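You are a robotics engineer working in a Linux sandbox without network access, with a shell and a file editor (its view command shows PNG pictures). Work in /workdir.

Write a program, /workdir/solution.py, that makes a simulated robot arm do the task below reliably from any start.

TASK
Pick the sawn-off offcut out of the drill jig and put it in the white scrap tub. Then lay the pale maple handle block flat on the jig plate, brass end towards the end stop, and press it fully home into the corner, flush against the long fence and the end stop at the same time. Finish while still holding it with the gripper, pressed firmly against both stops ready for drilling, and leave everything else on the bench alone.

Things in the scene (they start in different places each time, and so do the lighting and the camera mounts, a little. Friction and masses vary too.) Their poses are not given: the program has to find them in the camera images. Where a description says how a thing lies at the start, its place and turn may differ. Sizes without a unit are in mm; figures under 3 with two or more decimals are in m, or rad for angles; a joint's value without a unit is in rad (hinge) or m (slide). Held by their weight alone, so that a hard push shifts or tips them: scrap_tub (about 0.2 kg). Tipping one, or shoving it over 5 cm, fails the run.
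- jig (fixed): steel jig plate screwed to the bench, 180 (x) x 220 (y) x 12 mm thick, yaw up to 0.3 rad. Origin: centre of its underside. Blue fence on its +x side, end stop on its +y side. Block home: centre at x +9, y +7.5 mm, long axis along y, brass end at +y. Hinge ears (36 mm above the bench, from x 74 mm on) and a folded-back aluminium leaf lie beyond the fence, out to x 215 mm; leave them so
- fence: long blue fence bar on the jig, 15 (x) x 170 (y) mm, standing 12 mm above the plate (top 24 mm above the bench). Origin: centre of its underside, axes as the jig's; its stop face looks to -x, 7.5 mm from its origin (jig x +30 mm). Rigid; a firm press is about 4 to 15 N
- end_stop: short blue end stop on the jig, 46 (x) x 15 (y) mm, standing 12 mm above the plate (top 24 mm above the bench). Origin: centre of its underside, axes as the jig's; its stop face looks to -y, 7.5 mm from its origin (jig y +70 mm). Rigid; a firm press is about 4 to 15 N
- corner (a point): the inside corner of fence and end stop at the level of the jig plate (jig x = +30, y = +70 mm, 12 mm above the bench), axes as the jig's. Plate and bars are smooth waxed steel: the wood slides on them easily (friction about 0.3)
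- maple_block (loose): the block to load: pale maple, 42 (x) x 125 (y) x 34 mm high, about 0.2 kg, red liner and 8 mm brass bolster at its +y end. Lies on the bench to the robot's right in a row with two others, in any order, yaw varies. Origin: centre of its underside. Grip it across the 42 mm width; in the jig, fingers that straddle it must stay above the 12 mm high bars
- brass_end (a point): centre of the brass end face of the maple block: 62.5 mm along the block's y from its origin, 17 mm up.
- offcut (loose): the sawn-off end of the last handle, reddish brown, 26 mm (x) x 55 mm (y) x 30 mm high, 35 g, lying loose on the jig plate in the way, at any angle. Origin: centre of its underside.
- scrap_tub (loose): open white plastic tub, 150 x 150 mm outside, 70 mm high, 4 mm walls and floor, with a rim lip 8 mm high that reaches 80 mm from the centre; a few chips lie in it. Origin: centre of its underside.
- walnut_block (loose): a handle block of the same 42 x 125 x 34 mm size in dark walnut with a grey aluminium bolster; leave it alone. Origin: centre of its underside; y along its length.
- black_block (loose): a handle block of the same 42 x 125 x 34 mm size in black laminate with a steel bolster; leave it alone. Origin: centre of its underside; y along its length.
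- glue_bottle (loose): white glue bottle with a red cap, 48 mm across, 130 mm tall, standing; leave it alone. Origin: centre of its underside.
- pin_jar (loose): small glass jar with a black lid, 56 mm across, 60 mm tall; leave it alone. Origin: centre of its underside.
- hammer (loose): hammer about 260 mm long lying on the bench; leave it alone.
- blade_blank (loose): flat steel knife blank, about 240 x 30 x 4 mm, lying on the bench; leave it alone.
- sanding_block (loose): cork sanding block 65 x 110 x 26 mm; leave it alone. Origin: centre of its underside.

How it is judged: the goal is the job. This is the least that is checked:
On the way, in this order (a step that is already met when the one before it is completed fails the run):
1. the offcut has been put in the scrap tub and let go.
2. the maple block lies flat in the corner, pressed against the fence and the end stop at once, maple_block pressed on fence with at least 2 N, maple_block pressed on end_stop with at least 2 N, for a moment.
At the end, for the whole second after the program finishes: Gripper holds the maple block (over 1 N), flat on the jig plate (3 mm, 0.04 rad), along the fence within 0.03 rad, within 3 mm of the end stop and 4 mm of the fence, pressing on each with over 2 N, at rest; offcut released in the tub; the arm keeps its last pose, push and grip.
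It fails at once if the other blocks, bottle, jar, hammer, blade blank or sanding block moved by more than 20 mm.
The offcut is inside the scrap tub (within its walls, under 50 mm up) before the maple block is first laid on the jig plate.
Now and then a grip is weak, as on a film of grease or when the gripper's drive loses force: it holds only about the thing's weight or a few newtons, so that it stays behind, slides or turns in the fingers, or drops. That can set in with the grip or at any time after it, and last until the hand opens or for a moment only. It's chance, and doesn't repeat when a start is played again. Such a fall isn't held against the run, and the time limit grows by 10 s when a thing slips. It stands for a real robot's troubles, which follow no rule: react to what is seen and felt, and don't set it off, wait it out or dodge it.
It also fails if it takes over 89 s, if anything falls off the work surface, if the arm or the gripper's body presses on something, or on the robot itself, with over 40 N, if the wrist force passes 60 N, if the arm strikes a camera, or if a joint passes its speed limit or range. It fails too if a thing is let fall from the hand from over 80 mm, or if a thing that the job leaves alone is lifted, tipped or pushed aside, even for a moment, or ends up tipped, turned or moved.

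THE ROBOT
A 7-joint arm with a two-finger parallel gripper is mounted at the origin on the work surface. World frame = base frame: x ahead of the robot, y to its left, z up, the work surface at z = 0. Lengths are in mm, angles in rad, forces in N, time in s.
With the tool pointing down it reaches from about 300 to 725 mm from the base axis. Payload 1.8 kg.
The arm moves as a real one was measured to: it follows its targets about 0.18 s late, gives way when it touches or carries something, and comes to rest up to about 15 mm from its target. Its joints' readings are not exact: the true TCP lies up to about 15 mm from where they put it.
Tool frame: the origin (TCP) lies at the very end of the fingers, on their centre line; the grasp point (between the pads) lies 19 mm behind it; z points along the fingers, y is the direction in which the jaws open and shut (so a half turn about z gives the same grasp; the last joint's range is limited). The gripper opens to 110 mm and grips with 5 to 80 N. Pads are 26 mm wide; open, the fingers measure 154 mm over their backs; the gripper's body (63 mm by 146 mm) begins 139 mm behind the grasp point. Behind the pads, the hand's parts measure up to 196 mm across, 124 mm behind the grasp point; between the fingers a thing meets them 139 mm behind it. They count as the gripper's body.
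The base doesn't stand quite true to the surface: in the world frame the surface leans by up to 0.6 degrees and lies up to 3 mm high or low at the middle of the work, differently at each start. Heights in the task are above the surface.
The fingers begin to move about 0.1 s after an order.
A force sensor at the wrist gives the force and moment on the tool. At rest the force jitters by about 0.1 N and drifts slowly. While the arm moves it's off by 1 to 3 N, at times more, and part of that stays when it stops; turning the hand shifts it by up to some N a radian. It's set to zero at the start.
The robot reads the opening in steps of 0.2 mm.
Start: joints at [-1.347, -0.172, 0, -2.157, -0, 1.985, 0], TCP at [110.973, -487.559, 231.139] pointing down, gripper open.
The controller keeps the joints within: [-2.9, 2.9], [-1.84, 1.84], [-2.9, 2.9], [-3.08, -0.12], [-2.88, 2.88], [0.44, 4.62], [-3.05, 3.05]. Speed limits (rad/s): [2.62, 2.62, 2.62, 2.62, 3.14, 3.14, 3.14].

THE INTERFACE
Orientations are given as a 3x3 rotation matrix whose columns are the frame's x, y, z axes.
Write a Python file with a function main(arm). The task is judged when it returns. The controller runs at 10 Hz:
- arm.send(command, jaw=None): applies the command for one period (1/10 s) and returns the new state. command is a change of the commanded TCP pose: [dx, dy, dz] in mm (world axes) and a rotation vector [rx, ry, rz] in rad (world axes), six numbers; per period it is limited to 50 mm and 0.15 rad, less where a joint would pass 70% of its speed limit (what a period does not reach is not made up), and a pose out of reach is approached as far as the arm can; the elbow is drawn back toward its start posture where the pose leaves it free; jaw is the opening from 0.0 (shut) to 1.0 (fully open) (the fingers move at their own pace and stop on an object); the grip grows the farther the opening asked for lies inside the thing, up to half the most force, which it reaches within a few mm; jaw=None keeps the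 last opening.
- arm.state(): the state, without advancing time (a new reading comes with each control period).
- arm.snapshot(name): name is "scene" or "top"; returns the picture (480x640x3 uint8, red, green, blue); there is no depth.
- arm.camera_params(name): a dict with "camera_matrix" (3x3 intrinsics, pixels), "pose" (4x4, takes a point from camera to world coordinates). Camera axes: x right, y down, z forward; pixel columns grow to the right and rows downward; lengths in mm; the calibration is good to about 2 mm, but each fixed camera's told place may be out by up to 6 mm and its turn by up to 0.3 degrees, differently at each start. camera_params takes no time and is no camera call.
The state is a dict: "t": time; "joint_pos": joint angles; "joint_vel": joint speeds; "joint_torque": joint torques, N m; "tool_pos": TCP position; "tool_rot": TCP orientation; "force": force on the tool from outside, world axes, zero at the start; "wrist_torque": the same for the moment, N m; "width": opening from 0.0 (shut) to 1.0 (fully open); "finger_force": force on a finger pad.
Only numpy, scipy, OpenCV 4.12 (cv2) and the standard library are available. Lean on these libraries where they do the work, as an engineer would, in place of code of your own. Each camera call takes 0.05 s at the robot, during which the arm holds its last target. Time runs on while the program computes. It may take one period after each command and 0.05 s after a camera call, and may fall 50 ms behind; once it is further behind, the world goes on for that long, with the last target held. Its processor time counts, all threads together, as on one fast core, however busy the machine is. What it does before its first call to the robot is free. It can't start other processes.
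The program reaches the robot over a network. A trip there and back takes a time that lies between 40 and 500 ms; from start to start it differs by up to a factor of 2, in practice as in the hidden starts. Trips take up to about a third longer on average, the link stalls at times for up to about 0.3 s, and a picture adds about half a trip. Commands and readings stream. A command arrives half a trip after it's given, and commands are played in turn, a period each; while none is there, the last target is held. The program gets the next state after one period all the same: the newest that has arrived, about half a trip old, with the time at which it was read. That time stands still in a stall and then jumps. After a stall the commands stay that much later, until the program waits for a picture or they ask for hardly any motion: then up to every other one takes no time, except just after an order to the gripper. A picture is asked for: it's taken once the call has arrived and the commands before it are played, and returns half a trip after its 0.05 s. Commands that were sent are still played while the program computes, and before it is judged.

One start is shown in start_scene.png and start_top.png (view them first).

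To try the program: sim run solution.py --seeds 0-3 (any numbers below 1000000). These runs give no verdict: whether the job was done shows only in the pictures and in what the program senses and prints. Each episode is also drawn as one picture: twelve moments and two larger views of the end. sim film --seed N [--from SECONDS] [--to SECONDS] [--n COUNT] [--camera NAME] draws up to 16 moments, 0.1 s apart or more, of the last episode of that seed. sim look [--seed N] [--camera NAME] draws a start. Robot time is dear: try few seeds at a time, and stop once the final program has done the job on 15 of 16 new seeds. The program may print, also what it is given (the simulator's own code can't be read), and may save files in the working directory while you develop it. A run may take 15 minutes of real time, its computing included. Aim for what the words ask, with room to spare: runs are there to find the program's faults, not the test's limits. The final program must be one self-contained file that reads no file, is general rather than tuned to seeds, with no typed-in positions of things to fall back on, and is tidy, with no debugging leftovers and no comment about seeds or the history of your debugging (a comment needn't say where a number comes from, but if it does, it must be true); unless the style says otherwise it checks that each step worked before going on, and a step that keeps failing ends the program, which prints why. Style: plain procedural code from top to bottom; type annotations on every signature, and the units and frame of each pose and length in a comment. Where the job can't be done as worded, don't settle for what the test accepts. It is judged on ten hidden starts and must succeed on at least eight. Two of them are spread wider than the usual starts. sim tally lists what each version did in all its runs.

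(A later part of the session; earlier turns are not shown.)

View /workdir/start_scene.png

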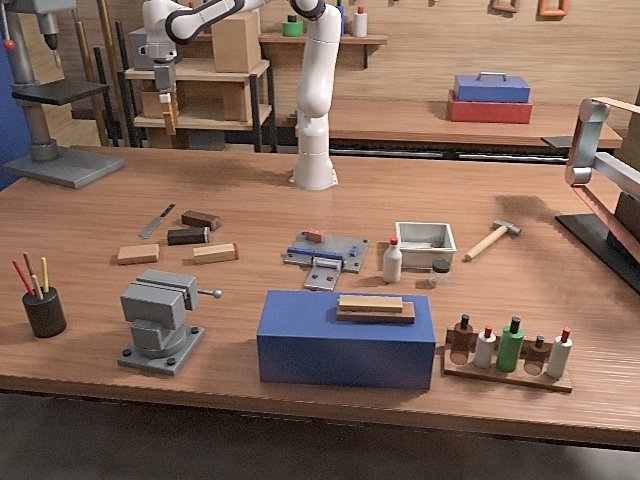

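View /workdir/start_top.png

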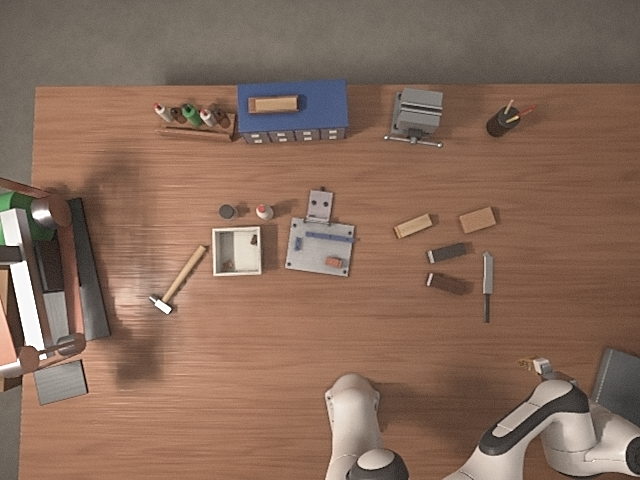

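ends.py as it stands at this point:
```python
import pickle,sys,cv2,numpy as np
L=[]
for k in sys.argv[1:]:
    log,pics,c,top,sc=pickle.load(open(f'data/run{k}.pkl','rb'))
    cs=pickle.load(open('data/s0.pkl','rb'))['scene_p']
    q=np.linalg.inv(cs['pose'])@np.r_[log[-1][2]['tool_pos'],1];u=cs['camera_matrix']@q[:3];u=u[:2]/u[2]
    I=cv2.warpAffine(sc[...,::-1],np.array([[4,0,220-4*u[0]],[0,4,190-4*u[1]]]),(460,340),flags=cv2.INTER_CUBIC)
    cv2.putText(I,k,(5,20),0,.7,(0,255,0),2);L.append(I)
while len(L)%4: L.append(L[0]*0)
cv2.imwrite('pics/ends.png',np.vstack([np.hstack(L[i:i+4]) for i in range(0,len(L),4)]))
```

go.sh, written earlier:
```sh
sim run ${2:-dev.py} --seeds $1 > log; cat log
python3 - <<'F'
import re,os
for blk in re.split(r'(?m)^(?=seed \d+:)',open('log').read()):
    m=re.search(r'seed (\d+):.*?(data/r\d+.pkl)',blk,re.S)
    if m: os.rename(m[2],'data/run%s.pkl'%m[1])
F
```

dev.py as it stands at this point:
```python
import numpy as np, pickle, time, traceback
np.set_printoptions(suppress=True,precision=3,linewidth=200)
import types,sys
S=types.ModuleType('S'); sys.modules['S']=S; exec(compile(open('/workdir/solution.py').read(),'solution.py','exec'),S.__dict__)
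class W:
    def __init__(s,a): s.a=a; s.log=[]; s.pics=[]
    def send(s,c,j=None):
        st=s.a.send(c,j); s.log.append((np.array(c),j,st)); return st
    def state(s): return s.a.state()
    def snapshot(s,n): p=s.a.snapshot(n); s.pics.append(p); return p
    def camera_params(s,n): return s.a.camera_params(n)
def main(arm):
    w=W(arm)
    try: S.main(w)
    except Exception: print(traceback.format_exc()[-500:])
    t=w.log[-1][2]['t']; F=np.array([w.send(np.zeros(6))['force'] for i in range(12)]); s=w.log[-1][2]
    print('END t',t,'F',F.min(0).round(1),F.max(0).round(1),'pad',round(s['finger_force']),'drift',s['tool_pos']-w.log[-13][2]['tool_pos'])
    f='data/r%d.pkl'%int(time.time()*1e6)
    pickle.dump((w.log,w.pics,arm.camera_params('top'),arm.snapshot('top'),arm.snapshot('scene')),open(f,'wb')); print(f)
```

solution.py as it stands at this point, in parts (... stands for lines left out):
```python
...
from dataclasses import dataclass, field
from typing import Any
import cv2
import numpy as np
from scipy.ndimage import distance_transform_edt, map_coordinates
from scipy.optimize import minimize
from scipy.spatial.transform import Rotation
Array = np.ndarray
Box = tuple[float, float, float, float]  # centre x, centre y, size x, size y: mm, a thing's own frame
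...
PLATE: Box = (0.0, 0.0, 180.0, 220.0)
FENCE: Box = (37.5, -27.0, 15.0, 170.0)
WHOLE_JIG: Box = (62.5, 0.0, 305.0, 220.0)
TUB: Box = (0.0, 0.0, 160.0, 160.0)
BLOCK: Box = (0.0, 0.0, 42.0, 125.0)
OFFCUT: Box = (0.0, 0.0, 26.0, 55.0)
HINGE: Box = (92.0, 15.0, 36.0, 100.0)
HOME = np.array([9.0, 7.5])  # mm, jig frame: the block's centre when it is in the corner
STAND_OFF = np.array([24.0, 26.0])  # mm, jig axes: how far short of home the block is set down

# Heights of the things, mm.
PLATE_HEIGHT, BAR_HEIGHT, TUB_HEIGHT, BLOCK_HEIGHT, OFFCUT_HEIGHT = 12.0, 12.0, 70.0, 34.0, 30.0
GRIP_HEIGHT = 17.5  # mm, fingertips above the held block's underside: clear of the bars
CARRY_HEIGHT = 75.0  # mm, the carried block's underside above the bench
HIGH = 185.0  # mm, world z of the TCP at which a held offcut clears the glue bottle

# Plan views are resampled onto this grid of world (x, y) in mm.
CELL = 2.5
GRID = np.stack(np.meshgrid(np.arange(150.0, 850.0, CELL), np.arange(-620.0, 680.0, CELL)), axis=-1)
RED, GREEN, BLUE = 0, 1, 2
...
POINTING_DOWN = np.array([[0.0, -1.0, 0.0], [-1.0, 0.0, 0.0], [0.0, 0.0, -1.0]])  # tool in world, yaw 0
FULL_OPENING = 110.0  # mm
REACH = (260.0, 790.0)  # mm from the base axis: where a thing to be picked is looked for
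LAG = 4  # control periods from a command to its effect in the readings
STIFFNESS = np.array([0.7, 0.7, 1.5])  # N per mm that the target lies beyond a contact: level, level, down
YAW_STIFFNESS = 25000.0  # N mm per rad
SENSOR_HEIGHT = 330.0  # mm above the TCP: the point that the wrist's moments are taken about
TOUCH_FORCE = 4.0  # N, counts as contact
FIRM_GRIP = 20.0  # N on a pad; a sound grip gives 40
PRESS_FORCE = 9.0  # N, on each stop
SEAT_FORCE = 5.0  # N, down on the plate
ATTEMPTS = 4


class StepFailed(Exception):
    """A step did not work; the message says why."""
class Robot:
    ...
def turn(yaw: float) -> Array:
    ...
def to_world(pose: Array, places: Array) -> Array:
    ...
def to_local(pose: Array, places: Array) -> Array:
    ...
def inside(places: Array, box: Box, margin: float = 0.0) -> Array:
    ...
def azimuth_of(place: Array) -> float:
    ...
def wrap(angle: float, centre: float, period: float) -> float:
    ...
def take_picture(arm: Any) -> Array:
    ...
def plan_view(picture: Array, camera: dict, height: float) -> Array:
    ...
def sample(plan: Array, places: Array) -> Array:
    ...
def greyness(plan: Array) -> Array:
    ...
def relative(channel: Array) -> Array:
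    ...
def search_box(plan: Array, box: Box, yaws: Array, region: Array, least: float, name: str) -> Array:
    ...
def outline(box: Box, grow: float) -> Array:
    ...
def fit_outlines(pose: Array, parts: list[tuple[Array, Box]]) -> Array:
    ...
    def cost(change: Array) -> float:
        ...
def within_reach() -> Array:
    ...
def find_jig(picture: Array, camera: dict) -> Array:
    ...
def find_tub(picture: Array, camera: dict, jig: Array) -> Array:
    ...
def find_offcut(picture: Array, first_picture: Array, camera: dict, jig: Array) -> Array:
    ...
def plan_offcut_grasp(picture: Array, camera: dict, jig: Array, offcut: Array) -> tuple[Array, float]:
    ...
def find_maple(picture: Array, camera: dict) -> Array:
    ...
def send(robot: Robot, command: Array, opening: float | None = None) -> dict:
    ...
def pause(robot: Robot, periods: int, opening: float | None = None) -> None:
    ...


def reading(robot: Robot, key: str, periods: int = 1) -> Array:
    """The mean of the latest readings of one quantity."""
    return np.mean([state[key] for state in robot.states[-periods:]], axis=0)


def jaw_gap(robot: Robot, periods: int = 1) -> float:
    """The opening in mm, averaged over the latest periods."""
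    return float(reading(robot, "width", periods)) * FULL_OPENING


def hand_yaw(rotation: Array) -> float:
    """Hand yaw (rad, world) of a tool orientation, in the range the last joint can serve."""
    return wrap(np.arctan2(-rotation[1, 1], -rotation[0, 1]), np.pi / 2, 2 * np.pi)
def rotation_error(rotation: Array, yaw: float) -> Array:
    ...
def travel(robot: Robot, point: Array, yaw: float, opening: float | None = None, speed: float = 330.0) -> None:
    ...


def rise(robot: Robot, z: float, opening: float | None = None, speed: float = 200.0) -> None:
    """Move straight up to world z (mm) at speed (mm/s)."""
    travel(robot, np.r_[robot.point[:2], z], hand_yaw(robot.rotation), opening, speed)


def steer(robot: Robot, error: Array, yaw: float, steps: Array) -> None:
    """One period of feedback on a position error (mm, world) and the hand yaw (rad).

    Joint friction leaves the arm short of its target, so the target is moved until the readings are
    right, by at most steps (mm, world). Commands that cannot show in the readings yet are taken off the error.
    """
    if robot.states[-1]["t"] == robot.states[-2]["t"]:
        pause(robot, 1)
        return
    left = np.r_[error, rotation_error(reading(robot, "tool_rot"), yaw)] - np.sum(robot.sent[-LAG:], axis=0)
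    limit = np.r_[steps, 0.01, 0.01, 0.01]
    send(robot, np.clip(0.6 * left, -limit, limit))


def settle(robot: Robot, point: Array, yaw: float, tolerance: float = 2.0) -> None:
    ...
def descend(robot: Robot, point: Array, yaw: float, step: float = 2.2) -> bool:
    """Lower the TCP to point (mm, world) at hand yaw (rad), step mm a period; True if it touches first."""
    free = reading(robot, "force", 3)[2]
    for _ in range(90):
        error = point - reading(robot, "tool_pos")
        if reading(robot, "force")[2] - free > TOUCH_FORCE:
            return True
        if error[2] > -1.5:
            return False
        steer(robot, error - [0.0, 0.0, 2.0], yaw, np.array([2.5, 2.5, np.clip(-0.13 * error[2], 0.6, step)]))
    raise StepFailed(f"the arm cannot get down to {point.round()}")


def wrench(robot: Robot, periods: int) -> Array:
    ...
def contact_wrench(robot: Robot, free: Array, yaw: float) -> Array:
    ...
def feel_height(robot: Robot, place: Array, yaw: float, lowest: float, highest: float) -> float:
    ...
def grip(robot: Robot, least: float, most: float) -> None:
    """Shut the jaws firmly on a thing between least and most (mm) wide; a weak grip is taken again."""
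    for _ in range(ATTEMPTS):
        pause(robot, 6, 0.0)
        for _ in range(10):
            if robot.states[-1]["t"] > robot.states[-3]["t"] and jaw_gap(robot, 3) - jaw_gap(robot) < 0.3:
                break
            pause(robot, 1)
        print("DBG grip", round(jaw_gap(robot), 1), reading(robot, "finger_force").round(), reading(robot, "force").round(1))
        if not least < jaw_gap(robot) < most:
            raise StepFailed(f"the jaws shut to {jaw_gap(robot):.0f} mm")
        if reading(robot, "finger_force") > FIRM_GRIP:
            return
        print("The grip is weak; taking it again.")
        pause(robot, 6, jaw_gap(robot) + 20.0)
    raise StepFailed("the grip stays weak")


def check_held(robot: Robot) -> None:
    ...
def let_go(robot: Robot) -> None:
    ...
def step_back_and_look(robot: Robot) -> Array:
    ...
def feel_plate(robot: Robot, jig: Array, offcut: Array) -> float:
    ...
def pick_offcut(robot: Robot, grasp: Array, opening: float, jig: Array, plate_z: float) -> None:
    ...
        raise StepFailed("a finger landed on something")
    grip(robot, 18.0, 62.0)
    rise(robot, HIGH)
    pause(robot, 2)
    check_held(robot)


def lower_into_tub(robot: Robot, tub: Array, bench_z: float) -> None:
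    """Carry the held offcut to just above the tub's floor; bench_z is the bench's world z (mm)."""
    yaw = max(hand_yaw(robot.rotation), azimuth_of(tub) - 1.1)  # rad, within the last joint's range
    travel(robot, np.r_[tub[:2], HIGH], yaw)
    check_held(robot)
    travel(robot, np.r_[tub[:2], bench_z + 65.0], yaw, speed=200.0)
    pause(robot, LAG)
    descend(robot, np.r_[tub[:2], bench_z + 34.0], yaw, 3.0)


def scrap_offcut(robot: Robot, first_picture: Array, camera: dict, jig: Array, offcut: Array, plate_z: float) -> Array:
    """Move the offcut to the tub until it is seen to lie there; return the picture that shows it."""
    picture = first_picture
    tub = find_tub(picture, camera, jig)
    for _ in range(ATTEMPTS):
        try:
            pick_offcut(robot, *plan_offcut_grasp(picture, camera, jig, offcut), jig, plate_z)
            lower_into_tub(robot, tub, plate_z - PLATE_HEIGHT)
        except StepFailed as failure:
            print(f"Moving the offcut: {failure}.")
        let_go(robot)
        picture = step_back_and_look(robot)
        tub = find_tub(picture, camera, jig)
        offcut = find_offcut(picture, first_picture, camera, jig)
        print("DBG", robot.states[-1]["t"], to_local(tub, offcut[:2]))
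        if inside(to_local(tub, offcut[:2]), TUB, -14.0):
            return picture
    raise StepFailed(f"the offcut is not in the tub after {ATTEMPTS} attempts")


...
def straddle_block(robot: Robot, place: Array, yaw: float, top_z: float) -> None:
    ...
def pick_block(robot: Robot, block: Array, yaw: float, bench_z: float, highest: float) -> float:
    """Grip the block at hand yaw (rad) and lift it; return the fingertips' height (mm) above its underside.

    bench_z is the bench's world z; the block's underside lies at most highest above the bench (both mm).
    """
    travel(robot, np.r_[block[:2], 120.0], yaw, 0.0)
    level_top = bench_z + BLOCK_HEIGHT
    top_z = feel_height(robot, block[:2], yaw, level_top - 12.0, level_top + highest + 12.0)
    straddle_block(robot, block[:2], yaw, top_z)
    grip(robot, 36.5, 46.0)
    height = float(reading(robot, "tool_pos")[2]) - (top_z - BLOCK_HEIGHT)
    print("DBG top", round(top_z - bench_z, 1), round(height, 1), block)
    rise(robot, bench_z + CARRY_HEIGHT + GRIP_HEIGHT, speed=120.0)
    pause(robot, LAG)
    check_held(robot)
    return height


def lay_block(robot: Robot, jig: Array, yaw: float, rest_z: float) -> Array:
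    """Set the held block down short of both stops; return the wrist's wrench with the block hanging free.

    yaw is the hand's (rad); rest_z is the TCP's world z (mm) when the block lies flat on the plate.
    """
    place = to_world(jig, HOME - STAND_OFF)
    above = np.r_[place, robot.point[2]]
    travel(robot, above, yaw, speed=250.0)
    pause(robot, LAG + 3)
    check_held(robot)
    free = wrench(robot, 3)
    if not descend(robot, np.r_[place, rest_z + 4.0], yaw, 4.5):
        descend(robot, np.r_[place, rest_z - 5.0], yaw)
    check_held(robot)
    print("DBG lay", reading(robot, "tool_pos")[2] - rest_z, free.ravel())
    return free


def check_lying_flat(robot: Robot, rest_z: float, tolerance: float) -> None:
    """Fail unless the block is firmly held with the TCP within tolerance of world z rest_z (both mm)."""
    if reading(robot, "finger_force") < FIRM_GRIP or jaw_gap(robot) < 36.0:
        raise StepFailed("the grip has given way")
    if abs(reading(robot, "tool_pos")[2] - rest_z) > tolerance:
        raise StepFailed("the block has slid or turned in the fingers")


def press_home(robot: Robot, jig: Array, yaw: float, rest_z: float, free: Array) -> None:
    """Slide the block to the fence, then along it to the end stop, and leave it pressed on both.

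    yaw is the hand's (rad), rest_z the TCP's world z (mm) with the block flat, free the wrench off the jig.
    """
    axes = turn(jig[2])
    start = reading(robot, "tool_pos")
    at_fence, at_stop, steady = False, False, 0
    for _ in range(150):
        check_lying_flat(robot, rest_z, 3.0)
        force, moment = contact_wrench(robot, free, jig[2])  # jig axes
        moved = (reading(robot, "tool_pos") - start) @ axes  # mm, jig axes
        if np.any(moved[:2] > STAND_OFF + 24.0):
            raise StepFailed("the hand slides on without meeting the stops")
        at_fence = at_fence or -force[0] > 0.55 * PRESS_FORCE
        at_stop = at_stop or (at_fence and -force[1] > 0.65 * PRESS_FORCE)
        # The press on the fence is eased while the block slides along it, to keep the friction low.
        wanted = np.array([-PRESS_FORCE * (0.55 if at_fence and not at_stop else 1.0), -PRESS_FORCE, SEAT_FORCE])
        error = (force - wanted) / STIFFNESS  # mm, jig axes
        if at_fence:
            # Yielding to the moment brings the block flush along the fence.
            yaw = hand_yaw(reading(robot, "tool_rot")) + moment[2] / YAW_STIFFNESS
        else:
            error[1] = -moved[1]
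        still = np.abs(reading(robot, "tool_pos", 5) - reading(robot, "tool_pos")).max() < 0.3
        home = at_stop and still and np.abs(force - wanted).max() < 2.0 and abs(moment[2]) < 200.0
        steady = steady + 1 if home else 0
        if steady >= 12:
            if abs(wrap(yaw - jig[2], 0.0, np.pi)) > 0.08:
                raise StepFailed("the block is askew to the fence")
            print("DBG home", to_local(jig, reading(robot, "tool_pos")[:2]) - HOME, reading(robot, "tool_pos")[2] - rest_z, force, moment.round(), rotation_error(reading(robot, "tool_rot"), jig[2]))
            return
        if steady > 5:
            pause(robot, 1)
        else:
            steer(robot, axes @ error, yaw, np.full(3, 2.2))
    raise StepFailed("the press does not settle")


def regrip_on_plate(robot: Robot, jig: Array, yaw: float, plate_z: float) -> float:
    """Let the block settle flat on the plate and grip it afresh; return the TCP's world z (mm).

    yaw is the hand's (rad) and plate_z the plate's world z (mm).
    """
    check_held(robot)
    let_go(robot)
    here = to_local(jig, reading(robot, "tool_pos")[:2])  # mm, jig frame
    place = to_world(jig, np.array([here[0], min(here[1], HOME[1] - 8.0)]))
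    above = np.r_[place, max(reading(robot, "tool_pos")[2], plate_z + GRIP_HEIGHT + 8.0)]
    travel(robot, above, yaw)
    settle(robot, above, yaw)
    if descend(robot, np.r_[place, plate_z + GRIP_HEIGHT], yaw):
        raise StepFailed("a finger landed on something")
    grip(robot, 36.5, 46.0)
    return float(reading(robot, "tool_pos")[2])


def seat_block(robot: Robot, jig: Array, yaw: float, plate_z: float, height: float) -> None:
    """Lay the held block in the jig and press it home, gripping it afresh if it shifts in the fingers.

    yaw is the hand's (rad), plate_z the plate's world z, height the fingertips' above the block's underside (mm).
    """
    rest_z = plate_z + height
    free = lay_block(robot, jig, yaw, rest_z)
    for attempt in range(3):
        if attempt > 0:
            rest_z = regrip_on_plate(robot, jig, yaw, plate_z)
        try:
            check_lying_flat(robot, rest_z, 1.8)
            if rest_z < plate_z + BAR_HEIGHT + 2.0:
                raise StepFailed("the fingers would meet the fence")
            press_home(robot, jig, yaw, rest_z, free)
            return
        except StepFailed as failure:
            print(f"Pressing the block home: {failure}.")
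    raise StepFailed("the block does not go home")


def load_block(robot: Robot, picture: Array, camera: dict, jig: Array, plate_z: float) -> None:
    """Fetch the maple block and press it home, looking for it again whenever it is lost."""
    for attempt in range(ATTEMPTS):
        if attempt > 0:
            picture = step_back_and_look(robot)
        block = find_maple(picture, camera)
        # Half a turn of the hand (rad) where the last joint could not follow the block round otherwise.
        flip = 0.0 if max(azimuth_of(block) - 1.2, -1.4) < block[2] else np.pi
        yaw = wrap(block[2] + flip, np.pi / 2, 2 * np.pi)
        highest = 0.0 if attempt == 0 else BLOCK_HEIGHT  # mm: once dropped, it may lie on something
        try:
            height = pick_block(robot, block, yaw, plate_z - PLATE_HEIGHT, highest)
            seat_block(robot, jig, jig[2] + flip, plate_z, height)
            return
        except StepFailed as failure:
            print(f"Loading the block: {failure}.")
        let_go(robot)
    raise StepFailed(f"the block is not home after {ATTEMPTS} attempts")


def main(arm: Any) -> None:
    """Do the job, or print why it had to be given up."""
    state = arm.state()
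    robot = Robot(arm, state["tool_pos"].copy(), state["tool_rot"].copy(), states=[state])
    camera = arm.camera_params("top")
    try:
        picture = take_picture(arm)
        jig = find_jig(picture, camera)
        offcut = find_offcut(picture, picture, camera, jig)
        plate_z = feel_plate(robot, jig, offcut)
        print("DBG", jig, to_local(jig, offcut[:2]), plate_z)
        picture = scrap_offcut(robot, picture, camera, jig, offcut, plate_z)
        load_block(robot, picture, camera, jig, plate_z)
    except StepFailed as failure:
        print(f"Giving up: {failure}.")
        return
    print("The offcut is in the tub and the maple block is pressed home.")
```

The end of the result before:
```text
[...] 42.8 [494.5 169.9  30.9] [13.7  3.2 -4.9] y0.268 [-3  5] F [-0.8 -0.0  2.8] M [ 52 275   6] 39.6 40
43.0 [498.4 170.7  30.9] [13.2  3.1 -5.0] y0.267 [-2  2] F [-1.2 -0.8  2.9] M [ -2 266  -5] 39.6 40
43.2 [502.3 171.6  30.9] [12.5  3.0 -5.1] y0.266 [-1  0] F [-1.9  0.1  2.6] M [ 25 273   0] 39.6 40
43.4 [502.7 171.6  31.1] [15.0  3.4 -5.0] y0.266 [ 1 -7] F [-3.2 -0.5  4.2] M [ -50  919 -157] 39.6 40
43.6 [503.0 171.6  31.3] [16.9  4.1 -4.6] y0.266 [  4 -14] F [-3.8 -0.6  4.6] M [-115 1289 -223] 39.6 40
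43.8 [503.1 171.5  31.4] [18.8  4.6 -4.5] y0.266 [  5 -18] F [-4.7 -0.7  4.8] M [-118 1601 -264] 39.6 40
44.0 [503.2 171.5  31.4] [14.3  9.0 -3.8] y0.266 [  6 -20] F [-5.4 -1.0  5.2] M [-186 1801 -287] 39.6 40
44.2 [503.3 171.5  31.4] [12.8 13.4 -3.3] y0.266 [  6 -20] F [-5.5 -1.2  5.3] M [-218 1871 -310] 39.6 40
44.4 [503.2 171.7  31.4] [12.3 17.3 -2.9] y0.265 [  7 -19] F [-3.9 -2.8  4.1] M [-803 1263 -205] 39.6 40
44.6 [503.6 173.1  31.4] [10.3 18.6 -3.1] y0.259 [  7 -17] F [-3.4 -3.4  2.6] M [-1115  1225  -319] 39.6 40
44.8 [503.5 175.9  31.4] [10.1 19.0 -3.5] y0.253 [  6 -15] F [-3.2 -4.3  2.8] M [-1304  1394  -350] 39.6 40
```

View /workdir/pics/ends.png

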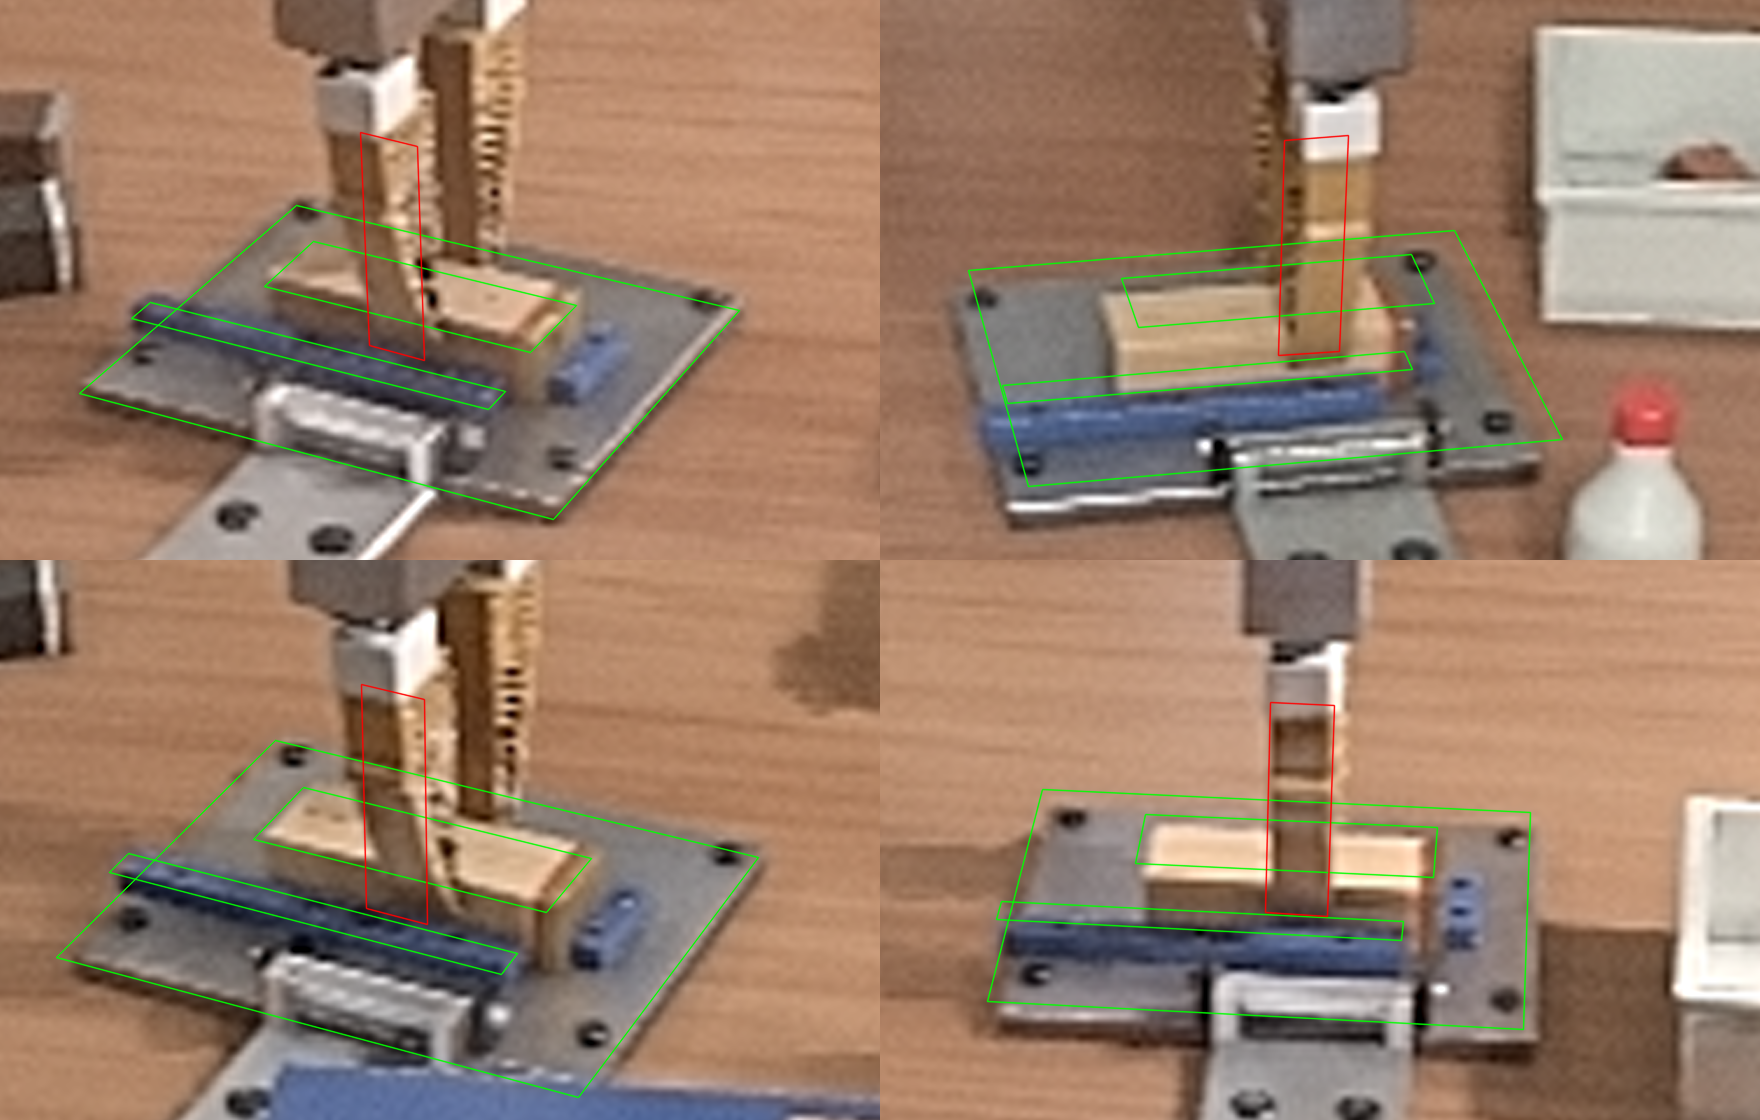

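```bash
cd /workdir; python3 - <<'E'
s=open('solution.py').read()
def rep(a,b):
    global s
    assert a in s,a
    s=s.replace(a,b)
rep("LAG = 4 ","LAG = 5 ")
rep("PRESS_FORCE = 9.0","PRESS_FORCE = 11.0")
rep("GRIP_HEIGHT = 17.5","GRIP_HEIGHT = 17.0")
rep("0.6 * left","0.7 * left")
rep("""        if error[2] > -1.5:
            return False
        steer(robot, error - [0.0, 0.0, 2.0], yaw, np.array([2.5, 2.5, np.clip(-0.13 * error[2], 0.6, step)]))""",
"""        if error[2] - under_way(robot)[2] > -0.5 and error[2] > -4.0:
            return False
        steer(robot, error - [0.0, 0.0, 1.0], yaw, np.array([2.5, 2.5, np.clip(-0.13 * error[2], 0.6, step)]))""")
rep("- np.sum(robot.sent[-LAG:], axis=0)","- under_way(robot)")
rep("def steer(",'''def under_way(robot: Robot) -> Array:
    """The sum of the commands (mm and rad, world) that cannot show in the readings yet."""
    return np.sum(robot.sent[-LAG:], axis=0)


def steer(''')
rep("right, by at most steps (mm, world). Commands that cannot show in the readings yet are taken off the error.","right, by at most steps (mm, world) a period.")
rep("pause(robot, LAG + 3)","pause(robot, LAG + 2)")
rep("""        check_lying_flat(robot, rest_z, 3.0)
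""","""        check_lying_flat(robot, start[2], 2.5)
""")
rep("""        moved = (reading(robot, "tool_pos") - start) @ axes  # mm, jig axes
        if np.any(moved[:2] > STAND_OFF + 24.0):""","""        here = reading(robot, "tool_pos")
        if np.any(to_local(jig, here[:2]) > HOME + 28.0):""")
rep("error[1] = -moved[1]","error[1] = (start - here) @ axes[:, 1]")
rep("""        still = np.abs(reading(robot, "tool_pos", 5) - reading(robot, "tool_pos")).max() < 0.3
        home = at_stop and still and np.abs(force - wanted).max() < 2.0 and abs(moment[2]) < 200.0
""","""        still = np.abs(reading(robot, "tool_pos", 5) - here).max() < 0.3
        square = abs(moment[2]) < 200.0 and np.abs(rotation_error(reading(robot, "tool_rot"), yaw)[:2]).max() < 0.014
        home = at_stop and still and square and np.abs(force - wanted).max() < 2.0
""")
rep("def press_home(robot: Robot, jig: Array, yaw: float, rest_z: float, free: Array)","def press_home(robot: Robot, jig: Array, yaw: float, free: Array)")
rep("press_home(robot, jig, yaw, rest_z, free)","press_home(robot, jig, yaw, free)")
rep("yaw is the hand's (rad), rest_z the TCP's world z (mm) with the block flat, free the wrench off the jig.","yaw is the hand's (rad); free is the wrist's wrench with the block off the jig.")
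rep('reading(robot, "tool_pos")[2] - rest_z, force','here[2] - start[2], force')
open('solution.py','w').write(s)
E
bash go.sh 4-11 | grep -v "DBG \(jig\|tub\|offcut\)\|drawn\|data/\|printed"; python3 ends.py 4 5 6 7 8 9 10 11
```

View /workdir/pics/ends.png

```text
seed 4: ran (55.53 s, 1.07 s of it while the program computed)
  peaks (forces smoothed over 0.04 s; joint_speed as a share of its limit): {'wrist_N': 19.23, 'joint_speed': 0.44}
    DBG [601.173 134.112  -0.257] [-51.895 -37.307] 17.16050171999654
    DBG grip 23.5 40.0 [0.6 0.1 1.2]
    DBG 24.875 [ -1.162 -12.639]
    DBG maple block 0.379
    DBG ends 1.22 0.96
    DBG grip 39.4 40.0 [-0.3  0.8  1.9]
    DBG top 35.1 20.4 [ 462.649 -259.609   -0.332]
    DBG lay 0.15829955279059504 [   0.036    0.352   -1.643  -90.595 -118.1      0.168]
    DBG home [12.734  5.757] 0.5628282124394275 [-11.339 -10.354   6.226] [-28. 453.  18.] [0.003 0.002 0.012]
    The offcut is in the tub and the maple block is pressed home.
    END t 52.5333 F [-13.7  -6.9   4.6] [-13.5  -6.7   4.8] pad 40 drift [-0.006 -0.001 -0.006]
seed 5: ran (56.9 s, 1.07 s of it while the program computed)
  peaks (forces smoothed over 0.04 s; joint_speed as a share of its limit): {'wrist_N': 19.18, 'joint_speed': 0.44}
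    DBG [552.347 195.742  -0.133] [-32.111 -37.535] 14.603953418439325
    DBG grip 23.7 40.0 [-0.3 -0.2  0.9]
    DBG 24.5583 [  0.411 -10.044]
    DBG maple block 0.494
    DBG ends 1.08 1.49
    DBG grip 39.6 40.0 [ 0.1 -0.2  0.6]
    DBG top 30.2 18.7 [ 547.167 -248.58     0.5  ]
    DBG lay 0.03533098297543802 [   0.342   -0.443   -1.949  -57.66  -201.514  -23.748]
    DBG home [ 9.192 11.144] 0.9438894653639025 [-11.242 -10.931   6.092] [-123.  176.   28.] [-0.     0.002  0.   ]
    The offcut is in the tub and the maple block is pressed home.
    END t 53.7833 F [-12.3 -10.    4.1] [-12.2  -9.8   4.3] pad 40 drift [-0.013  0.012 -0.004]
seed 6: ran (54.95 s, 1.05 s of it while the program computed)
  peaks (forces smoothed over 0.04 s; joint_speed as a share of its limit): {'wrist_N': 13.98, 'joint_speed': 0.45}
    DBG [676.932 -48.166  -0.072] [-24.041 -64.701] 16.306597240550087
    DBG grip 25.2 5.0 [-0.8 -0.5  0.8]
    The grip is weak; taking it again.
    DBG grip 22.1 40.0 [-0.9 -0.4  0.9]
    DBG 25.3333 [ -7.576 -10.559]
    DBG maple block 0.29
    DBG ends 0.98 1.33
    DBG grip 38.6 40.0 [-0.4  0.5  0.9]
    DBG top 33.9 19.0 [ 478.42  -361.264    0.112]
    DBG lay -0.36020396705979607 [   0.139   -0.17    -2.173 -105.528  -87.139    8.673]
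    DBG home [6.611 0.508] 0.5517098988400235 [-9.279 -9.7    5.2  ] [-42.  40.  48.] [ 0.006 -0.012  0.001]
    The offcut is in the tub and the maple block is pressed home.
    END t 51.85 F [-10.   -9.2   2.9] [-9.8 -9.1  3.1] pad 40 drift [0.009 0.005 0.007]
seed 7: ran (56.52 s, 1.07 s of it while the program computed)
  peaks (forces smoothed over 0.04 s; joint_speed as a share of its limit): {'wrist_N': 18.75, 'joint_speed': 0.38}
    DBG [542.698  53.504  -0.164] [-39.455  28.104] 14.424173505702239
    DBG grip 23.9 20.0 [-0.6  0.3  0.3]
    DBG 24.6 [-4.539 -8.386]
    DBG maple block 0.541
    DBG ends 1.03 1.45
    DBG grip 38.4 40.0 [-0.3  0.2  0.7]
    DBG top 31.4 19.9 [ 475.769 -322.667    0.614]
    DBG lay 0.5473212222458841 [   0.139   -0.258   -1.838  -56.925 -163.39    -2.434]
    DBG home [8.065 6.32 ] 1.1518347400475974 [-11.159 -10.929   5.907] [ 39. 279.  32.] [-0.002  0.001 -0.008]
    The offcut is in the tub and the maple block is pressed home.
    END t 53.475 F [-12.8  -9.3   4.1] [-12.6  -9.2   4.1] pad 40 drift [-0.004 -0.002 -0.008]
seed 8: ran (54.34 s, 1.03 s of it while the program computed)
  peaks (forces smoothed over 0.04 s; joint_speed as a share of its limit): {'wrist_N': 14.67, 'joint_speed': 0.33}
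    DBG [560.118 153.59    0.171] [-19.203 -70.685] 13.85293922233111
    DBG grip 23.7 40.0 [-0.5  1.1  1.4]
    DBG 24.0083 [-1.966 -9.327]
    DBG maple block 0.48
    DBG ends 1.15 1.44
    DBG grip 39.6 40.0 [-0.6  0.7  1.9]
    DBG top 35.5 19.1 [ 392.479 -416.616    0.116]
    DBG lay 0.7474362270761219 [   0.203    0.158   -1.925  -89.126 -132.325   -1.366]
    DBG home [9.706 0.593] 0.5606261269810631 [ -9.563 -10.027   5.886] [61. 34. 65.] [ 0.005 -0.007  0.004]
    The offcut is in the tub and the maple block is pressed home.
    END t 51.3917 F [ -7.6 -11.4   3.8] [ -7.5 -11.2   4.1] pad 40 drift [ 0.001 -0.012 -0.002]
seed 9: ran (54.91 s, 1.02 s of it while the program computed)
  peaks (forces smoothed over 0.04 s; joint_speed as a share of its limit): {'wrist_N': 15.14, 'joint_speed': 0.27}
    DBG [635.212 106.649   0.164] [-40.182  22.143] 13.469535813307512
    DBG grip 24.3 12.0 [-0.3 -0.   0.1]
    The grip is weak; taking it again.
    DBG grip 22.3 40.0 [-0.5 -0.2  0.5]
    DBG 25.1583 [ 2.602 -2.158]
    DBG maple block 0.351
    DBG ends 1.2 1.02
    DBG grip 38.4 40.0 [-0.7  0.1  0.5]
    DBG top 36.0 19.9 [ 576.957 -376.117   -0.146]
    DBG lay -0.26824882084644486 [   0.068   -0.12    -2.75   -50.819 -150.154   -3.718]
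    DBG home [2.486 4.779] 0.49637747305327196 [-11.297 -10.109   5.734] [49.  3. 97.] [ 0.007 -0.011 -0.005]
    The offcut is in the tub and the maple block is pressed home.
    END t 51.9333 F [ -9.5 -12.    2.9] [ -9.4 -11.9   3.1] pad 40 drift [-0.005 -0.002  0.001]
seed 10: ran (58.34 s, 1.02 s of it while the program computed)
  peaks (forces smoothed over 0.04 s; joint_speed as a share of its limit): {'wrist_N': 18.69, 'joint_speed': 0.35}
    DBG [581.82   82.623  -0.211] [-10.17 -45.7 ] 15.916753523526753
    DBG grip 23.5 40.0 [ 0.2 -0.1  0.7]
    DBG 24.675 [-16.737  -7.884]
    DBG maple block 0.44
    DBG ends 0.91 1.29
    DBG grip 38.6 40.0 [-0.3 -0.8  0.5]
    DBG top 32.3 18.6 [ 621.883 -317.2      0.665]
    DBG lay -0.30134292091979376 [  -0.038    0.022   -1.908  -25.036 -164.15    -3.913]
    DBG home [13.891 12.327] 0.655506965853732 [-11.081 -11.107   5.959] [-42. 280.  50.] [ 0.     0.002 -0.016]
    The offcut is in the tub and the maple block is pressed home.
    END t 55.375 F [-13.2  -8.5   4. ] [-13.   -8.4   4.2] pad 40 drift [ 0.002 -0.018  0.003]
seed 11: ran (58.4 s, 1.03 s of it while the program computed)
  peaks (forces smoothed over 0.04 s; joint_speed as a share of its limit): {'wrist_N': 19.97, 'joint_speed': 0.42}
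    DBG [411.266 138.503  -0.284] [-16.372  -4.417] 10.133796771758682
    DBG grip 23.7 19.0 [-0.1  0.   0.4]
    The grip is weak; taking it again.
    DBG grip 22.3 40.0 [-0.1  0.   0.5]
    DBG 24.725 [-10.415  -1.434]
    DBG maple block 0.49
    DBG ends 0.97 1.35
    DBG grip 38.6 40.0 [-0.  -0.2  0.8]
    DBG top 37.5 18.9 [ 601.705 -354.262    0.179]
    DBG lay -0.04835553397672854 [   0.009   -0.168   -1.378   28.926 -184.533   -3.072]
    DBG home [15.332 18.777] 0.8940006375124767 [-11.138 -10.774   6.218] [-39. 116.  44.] [0.001 0.002 0.035]
    The offcut is in the tub and the maple block is pressed home.
    END t 55.275 F [-13.7  -7.5   4.8] [-13.6  -7.3   4.9] pad 40 drift [-0.003 -0.    -0.004]
8 run
```

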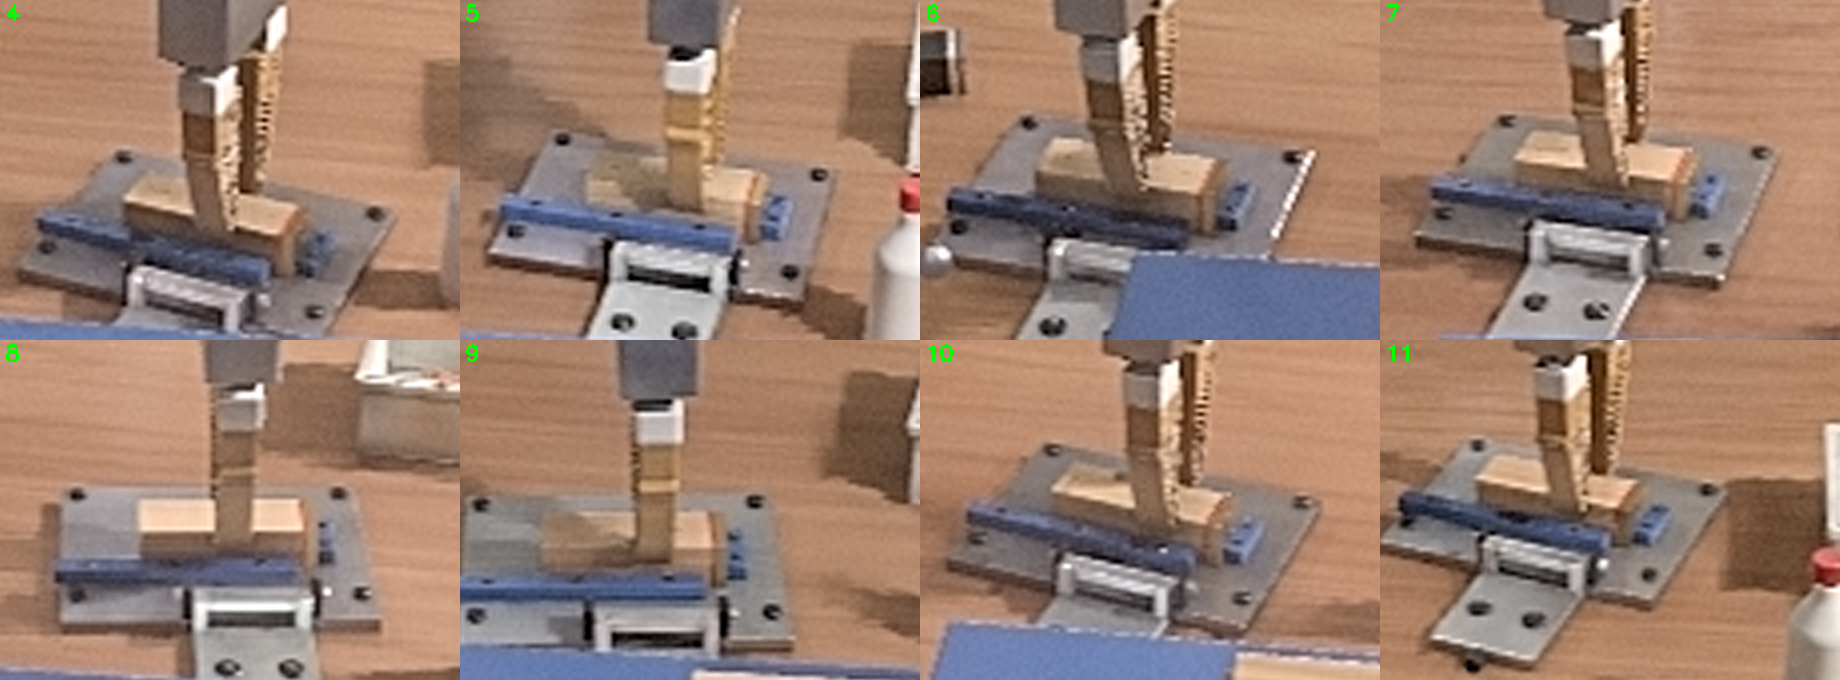

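```bash
cd /workdir; python3 - <<'E'
s=open('solution.py').read()
def rep(a,b):
    global s
    assert a in s,a
    s=s.replace(a,b)
rep("""        pause(robot, 6, 0.0)
        for _ in range(10):
            if robot.states[-1]["t"] > robot.states[-3]["t"] and jaw_gap(robot, 3) - jaw_gap(robot) < 0.3:
                break
            pause(robot, 1)
""","""        pause(robot, 4, 0.0)
        for _ in range(10):
            pause(robot, 1)
            if reading(robot, "finger_force", 3) > 1.5 * FIRM_GRIP:
                break
""")
rep("error[2] - under_way(robot)[2] > -0.5 and error[2] > -4.0","error[2] > -1.0 or (error[2] > -3.0 and error[2] - under_way(robot)[2] > 0.5)")
rep("36.5, 46.0","BLOCK[2] - 6.5, BLOCK[2] + 4.0")
rep("jaw_gap(robot) < 36.0","jaw_gap(robot) < BLOCK[2] - 6.5")
rep('''def jaw_gap(robot: Robot, periods: int = 1) -> float:
    """The opening in mm, averaged over the latest periods."""
    return float(reading(robot, "width", periods)) * FULL_OPENING''','''def jaw_gap(robot: Robot) -> float:
    """The opening in mm."""
    return float(reading(robot, "width")) * FULL_OPENING''')
rep("LAG = 5 ","SHORTFALL = 7.0  # mm by which the true TCP is, on average, nearer the base axis than its reading\nLAG = 5 ")
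rep("def send(",'''def aim(pose: Array) -> Array:
    """A pose seen by the camera, shifted to where the arm's readings put the TCP when it is there."""
    return np.r_[pose[:2] * (1.0 + SHORTFALL / np.linalg.norm(pose[:2])), pose[2]]


def send(''')
rep("feel_plate(robot, jig, offcut)\n","feel_plate(robot, aim(jig), aim(offcut))\n")
rep("""            pick_offcut(robot, *plan_offcut_grasp(picture, camera, jig, offcut), jig, plate_z)
            lower_into_tub(robot, tub,""","""            grasp, opening = plan_offcut_grasp(picture, camera, jig, offcut)
            pick_offcut(robot, aim(grasp), opening, aim(jig), plate_z)
            lower_into_tub(robot, aim(tub),""")
rep("pick_block(robot, block, yaw,","pick_block(robot, aim(block), yaw,")
rep("seat_block(robot, jig, jig[2]","seat_block(robot, aim(jig), jig[2]")
open('solution.py','w').write(s)
d=open('dev.py').read()
d=d.replace("class W:","MODE=[]\nclass W:").replace("s.pics=[]","s.pics=[]; s.n={}; s.j=None").replace("""        st=s.a.send(c,j)""","""        f=sys._getframe(); names=set()
        while f: names.add(f.f_code.co_name); f=f.f_back
        if j is not None: s.j=j
        for k,(fn,n0,n1,w) in enumerate(MODE):
            if set(fn.split('+'))<=names:
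                s.n[k]=s.n.get(k,0)+1
                if n0<=s.n[k]<n1 and s.j==0: j=w/110
                elif s.n[k]==n1: j=s.j
        st=s.a.send(c,j)""")
open('dev.py','w').write(d)
for n,m,x in (('a',[('lower_into_tub',4,7,45),('lay_block',9,12,60)],''),('b',[('press_home',25,60,41.7)],"_f=S.find_maple\ndef fm(p,c):\n    b=_f(p,c); b[:2]=S.to_world(b,np.array([17.,0])); return b\nS.find_maple=fm\n"),('c',[('lay_block',2,8,41.7)],"_f=S.find_maple\ndef fm(p,c):\n    b=_f(p,c); b[:2]=S.to_world(b,np.array([0,-12.])); return b\nS.find_maple=fm\n")):
    open(f'dev_{n}.py','w').write(d.replace("MODE=[]\n",f"MODE={m}\n"+x))
E
F='DBG \(jig\|tub\)\|data/\|printed'; bash go.sh 12-14 dev_a.py| grep -v "$F"; bash go.sh 15 dev_b.py| grep -v "$F";  bash go.sh 16 dev_c.py| grep -v "$F"; python3 ends.py 12 13 14 15 16
```

View /workdir/pics/ends.png

```text
seed 12: stopped at 89.00 s: out of time (89.0 s, 1.55 s of it while the program computed)
  peaks (forces smoothed over 0.04 s; joint_speed as a share of its limit): {'wrist_N': 13.42, 'joint_speed': 0.43}
    DBG offcut 0.605
    DBG [533.01  181.842  -0.193] [-23.909 -39.813] 14.573796490521678
    DBG grip 23.7 40.0 [-0.5  0.1  0.6]
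    Moving the offcut: it slipped out of the fingers.
    DBG offcut 0.259
    DBG 22.1417 [-147.068 -208.687]
    DBG grip 33.0 40.0 [-0.5  0.1  0.7]
    DBG offcut 0.594
    DBG 42.925 [  9.619 -28.347]
    DBG maple block 0.409
    DBG ends 1.0 1.37
    DBG grip 39.6 40.0 [-0.5  0.2  0.7]
    DBG top 37.9 16.7 [ 509.174 -402.079    0.413]
    Loading the block: it slipped out of the fingers.
    DBG maple block 0.246
    DBG ends 1.18 0.52
    DBG grip 40.6 39.0 [-1.1  0.3  1.5]
    DBG top 62.4 17.5 [ 530.427 -336.597   -0.425]
    DBG lay 20.497185007406024 [  -0.519    0.098   -2.026  -73.703 -224.926   -5.777]
    Pressing the block home: the block has slid or turned in the fingers.
    DBG grip 40.4 39.0 [-1.  -0.4  1.3]
seed 13: ran (27.19 s, 0.71 s of it while the program computed)
  peaks (forces smoothed over 0.04 s; joint_speed as a share of its limit): {'wrist_N': 10.23, 'joint_speed': 0.31}
    DBG offcut 0.516
    DBG [602.229 136.898  -0.139] [-20.675  -0.692] 14.281982727647351
    DBG grip 23.7 40.0 [0.4 0.2 0.6]
    DBG offcut 0.15
    Giving up: the offcut is not to be seen.
    END t 23.0667 F [ 0.  -0.3 -0.6] [0.5 0.6 0.3] pad 0 drift [-60.33   -8.056   4.07 ]
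seed 14: ran (89.78 s, 1.6 s of it while the program computed)
  peaks (forces smoothed over 0.04 s; joint_speed as a share of its limit): {'wrist_N': 14.88, 'joint_speed': 0.33}
    DBG offcut 0.626
    DBG [477.676 -21.105   0.219] [-33.142  45.134] 14.261646963509762
    DBG grip 23.7 40.0 [-0.4 -0.1  1.3]
    Moving the offcut: it slipped out of the fingers.
    DBG offcut 0.695
    DBG 22.0 [ 134.681 -464.636]
    DBG grip 27.4 40.0 [-0.4  0.2  2. ]
    DBG offcut 0.669
    DBG 42.925 [-10.448  -9.892]
    DBG maple block 0.414
    DBG ends 1.03 1.26
    DBG grip 39.6 40.0 [-0.2  0.1  0.7]
    DBG top 35.8 16.6 [ 519.69  -316.875    0.174]
    Loading the block: it slipped out of the fingers.
    DBG maple block 0.359
    DBG ends 0.86 1.15
    DBG grip 38.4 40.0 [-0.7  0.1  2.3]
    DBG top 53.8 18.4 [ 520.203 -157.548    0.018]
    DBG lay 14.56269449747321 [   0.087   -0.128   -1.793   20.331 -141.645   -5.166]
    Pressing the block home: the block has slid or turned in the fingers.
    DBG grip 38.8 39.0 [-0.3 -0.2  0.4]
    DBG home [-2.767  2.893] 0.20021674792318578 [-10.154 -10.521   4.917] [-33.  75. -53.] [ 0.007 -0.004  0.075]
    The offcut is in the tub and the maple block is pressed home.
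    END t 86.825 F [ -7.5 -12.7   3.1] [ -7.4 -12.4   3.3] pad 39 drift [ 0.008 -0.004  0.005]
seed 12 drawn, picture: /workdir/pics/film_32_12.png
seed 13 drawn, picture: /workdir/pics/film_32_13.png
seed 14 drawn, picture: /workdir/pics/film_32_14.png
3 run
seed 15: ran (73.48 s, 1.88 s of it while the program computed)
  peaks (forces smoothed over 0.04 s; joint_speed as a share of its limit): {'wrist_N': 10.96, 'joint_speed': 0.34}
    DBG offcut 0.652
    DBG [589.957  52.023  -0.27 ] [-36.208  23.037] 11.016233341154164
    DBG grip 23.7 40.0 [-0.7 -0.2  1.6]
    DBG offcut 0.614
    DBG 24.775 [-4.429 -7.833]
    DBG maple block 0.302
    DBG ends 0.69 1.32
    Loading the block: there is nothing to touch at [ 623. -199.].
    DBG maple block 0.309
    DBG ends 0.83 1.31
    Loading the block: there is nothing to touch at [ 609. -214.].
    DBG maple block 0.309
    DBG ends 0.68 1.3
    Loading the block: there is nothing to touch at [ 596. -225.].
    DBG maple block 0.349
    DBG ends 1.01 1.31
    Loading the block: there is nothing to touch at [ 583. -237.].
    Giving up: the block is not home after 4 attempts.
    END t 70.375 F [-0.   0.2  0.1] [0.1 0.7 0.6] pad 0 drift [-0.146 -0.333 -0.025]
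seed 15 drawn, picture: /workdir/pics/film_33_15.png
1 run
seed 16: ran (72.56 s, 1.29 s of it while the program computed)
  peaks (forces smoothed over 0.04 s; joint_speed as a share of its limit): {'wrist_N': 16.14, 'joint_speed': 0.3}
    DBG offcut 0.527
    DBG [622.825 114.62   -0.091] [-52.658 -23.006] 17.290006554514417
    DBG grip 23.5 40.0 [-0.5 -0.1  1.2]
    DBG offcut 0.526
    DBG 22.475 [-8.364 -5.114]
    DBG maple block 0.298
    DBG ends 1.11 0.87
    DBG grip 39.6 40.0 [-0.7  0.5  3.2]
    DBG top 35.5 17.0 [ 310.634 -372.93     0.01 ]
    Loading the block: it slipped out of the fingers.
    DBG maple block 0.287
    DBG ends 0.85 1.12
    DBG grip 39.6 40.0 [-0.7  0.6  3. ]
    DBG top 35.9 16.6 [ 331.041 -394.771    0.101]
    DBG lay 0.33379807246623017 [  -0.582   -0.155   -1.306 -113.474  -77.215   11.786]
    DBG home [  6.827 -17.353] 0.6716287754737351 [-10.334 -10.711   6.461] [ 81. 304. 187.] [ 0.005 -0.005 -0.005]
    The offcut is in the tub and the maple block is pressed home.
    END t 69.575 F [-12.1 -10.    5.1] [-11.9  -9.8   5.3] pad 40 drift [ 0.005  0.003 -0.001]
seed 16 drawn, picture: /workdir/pics/film_34_16.png
1 run
Traceback (most recent call last):
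  File "/workdir/ends.py", line 4, in <module>
    log,pics,c,top,sc=pickle.load(open(f'data/run{k}.pkl','rb'))
                                  ~~~~^^^^^^^^^^^^^^^^^^^^^^^^^
FileNotFoundError: [Errno 2] No such file or directory: 'data/run12.pkl'
```

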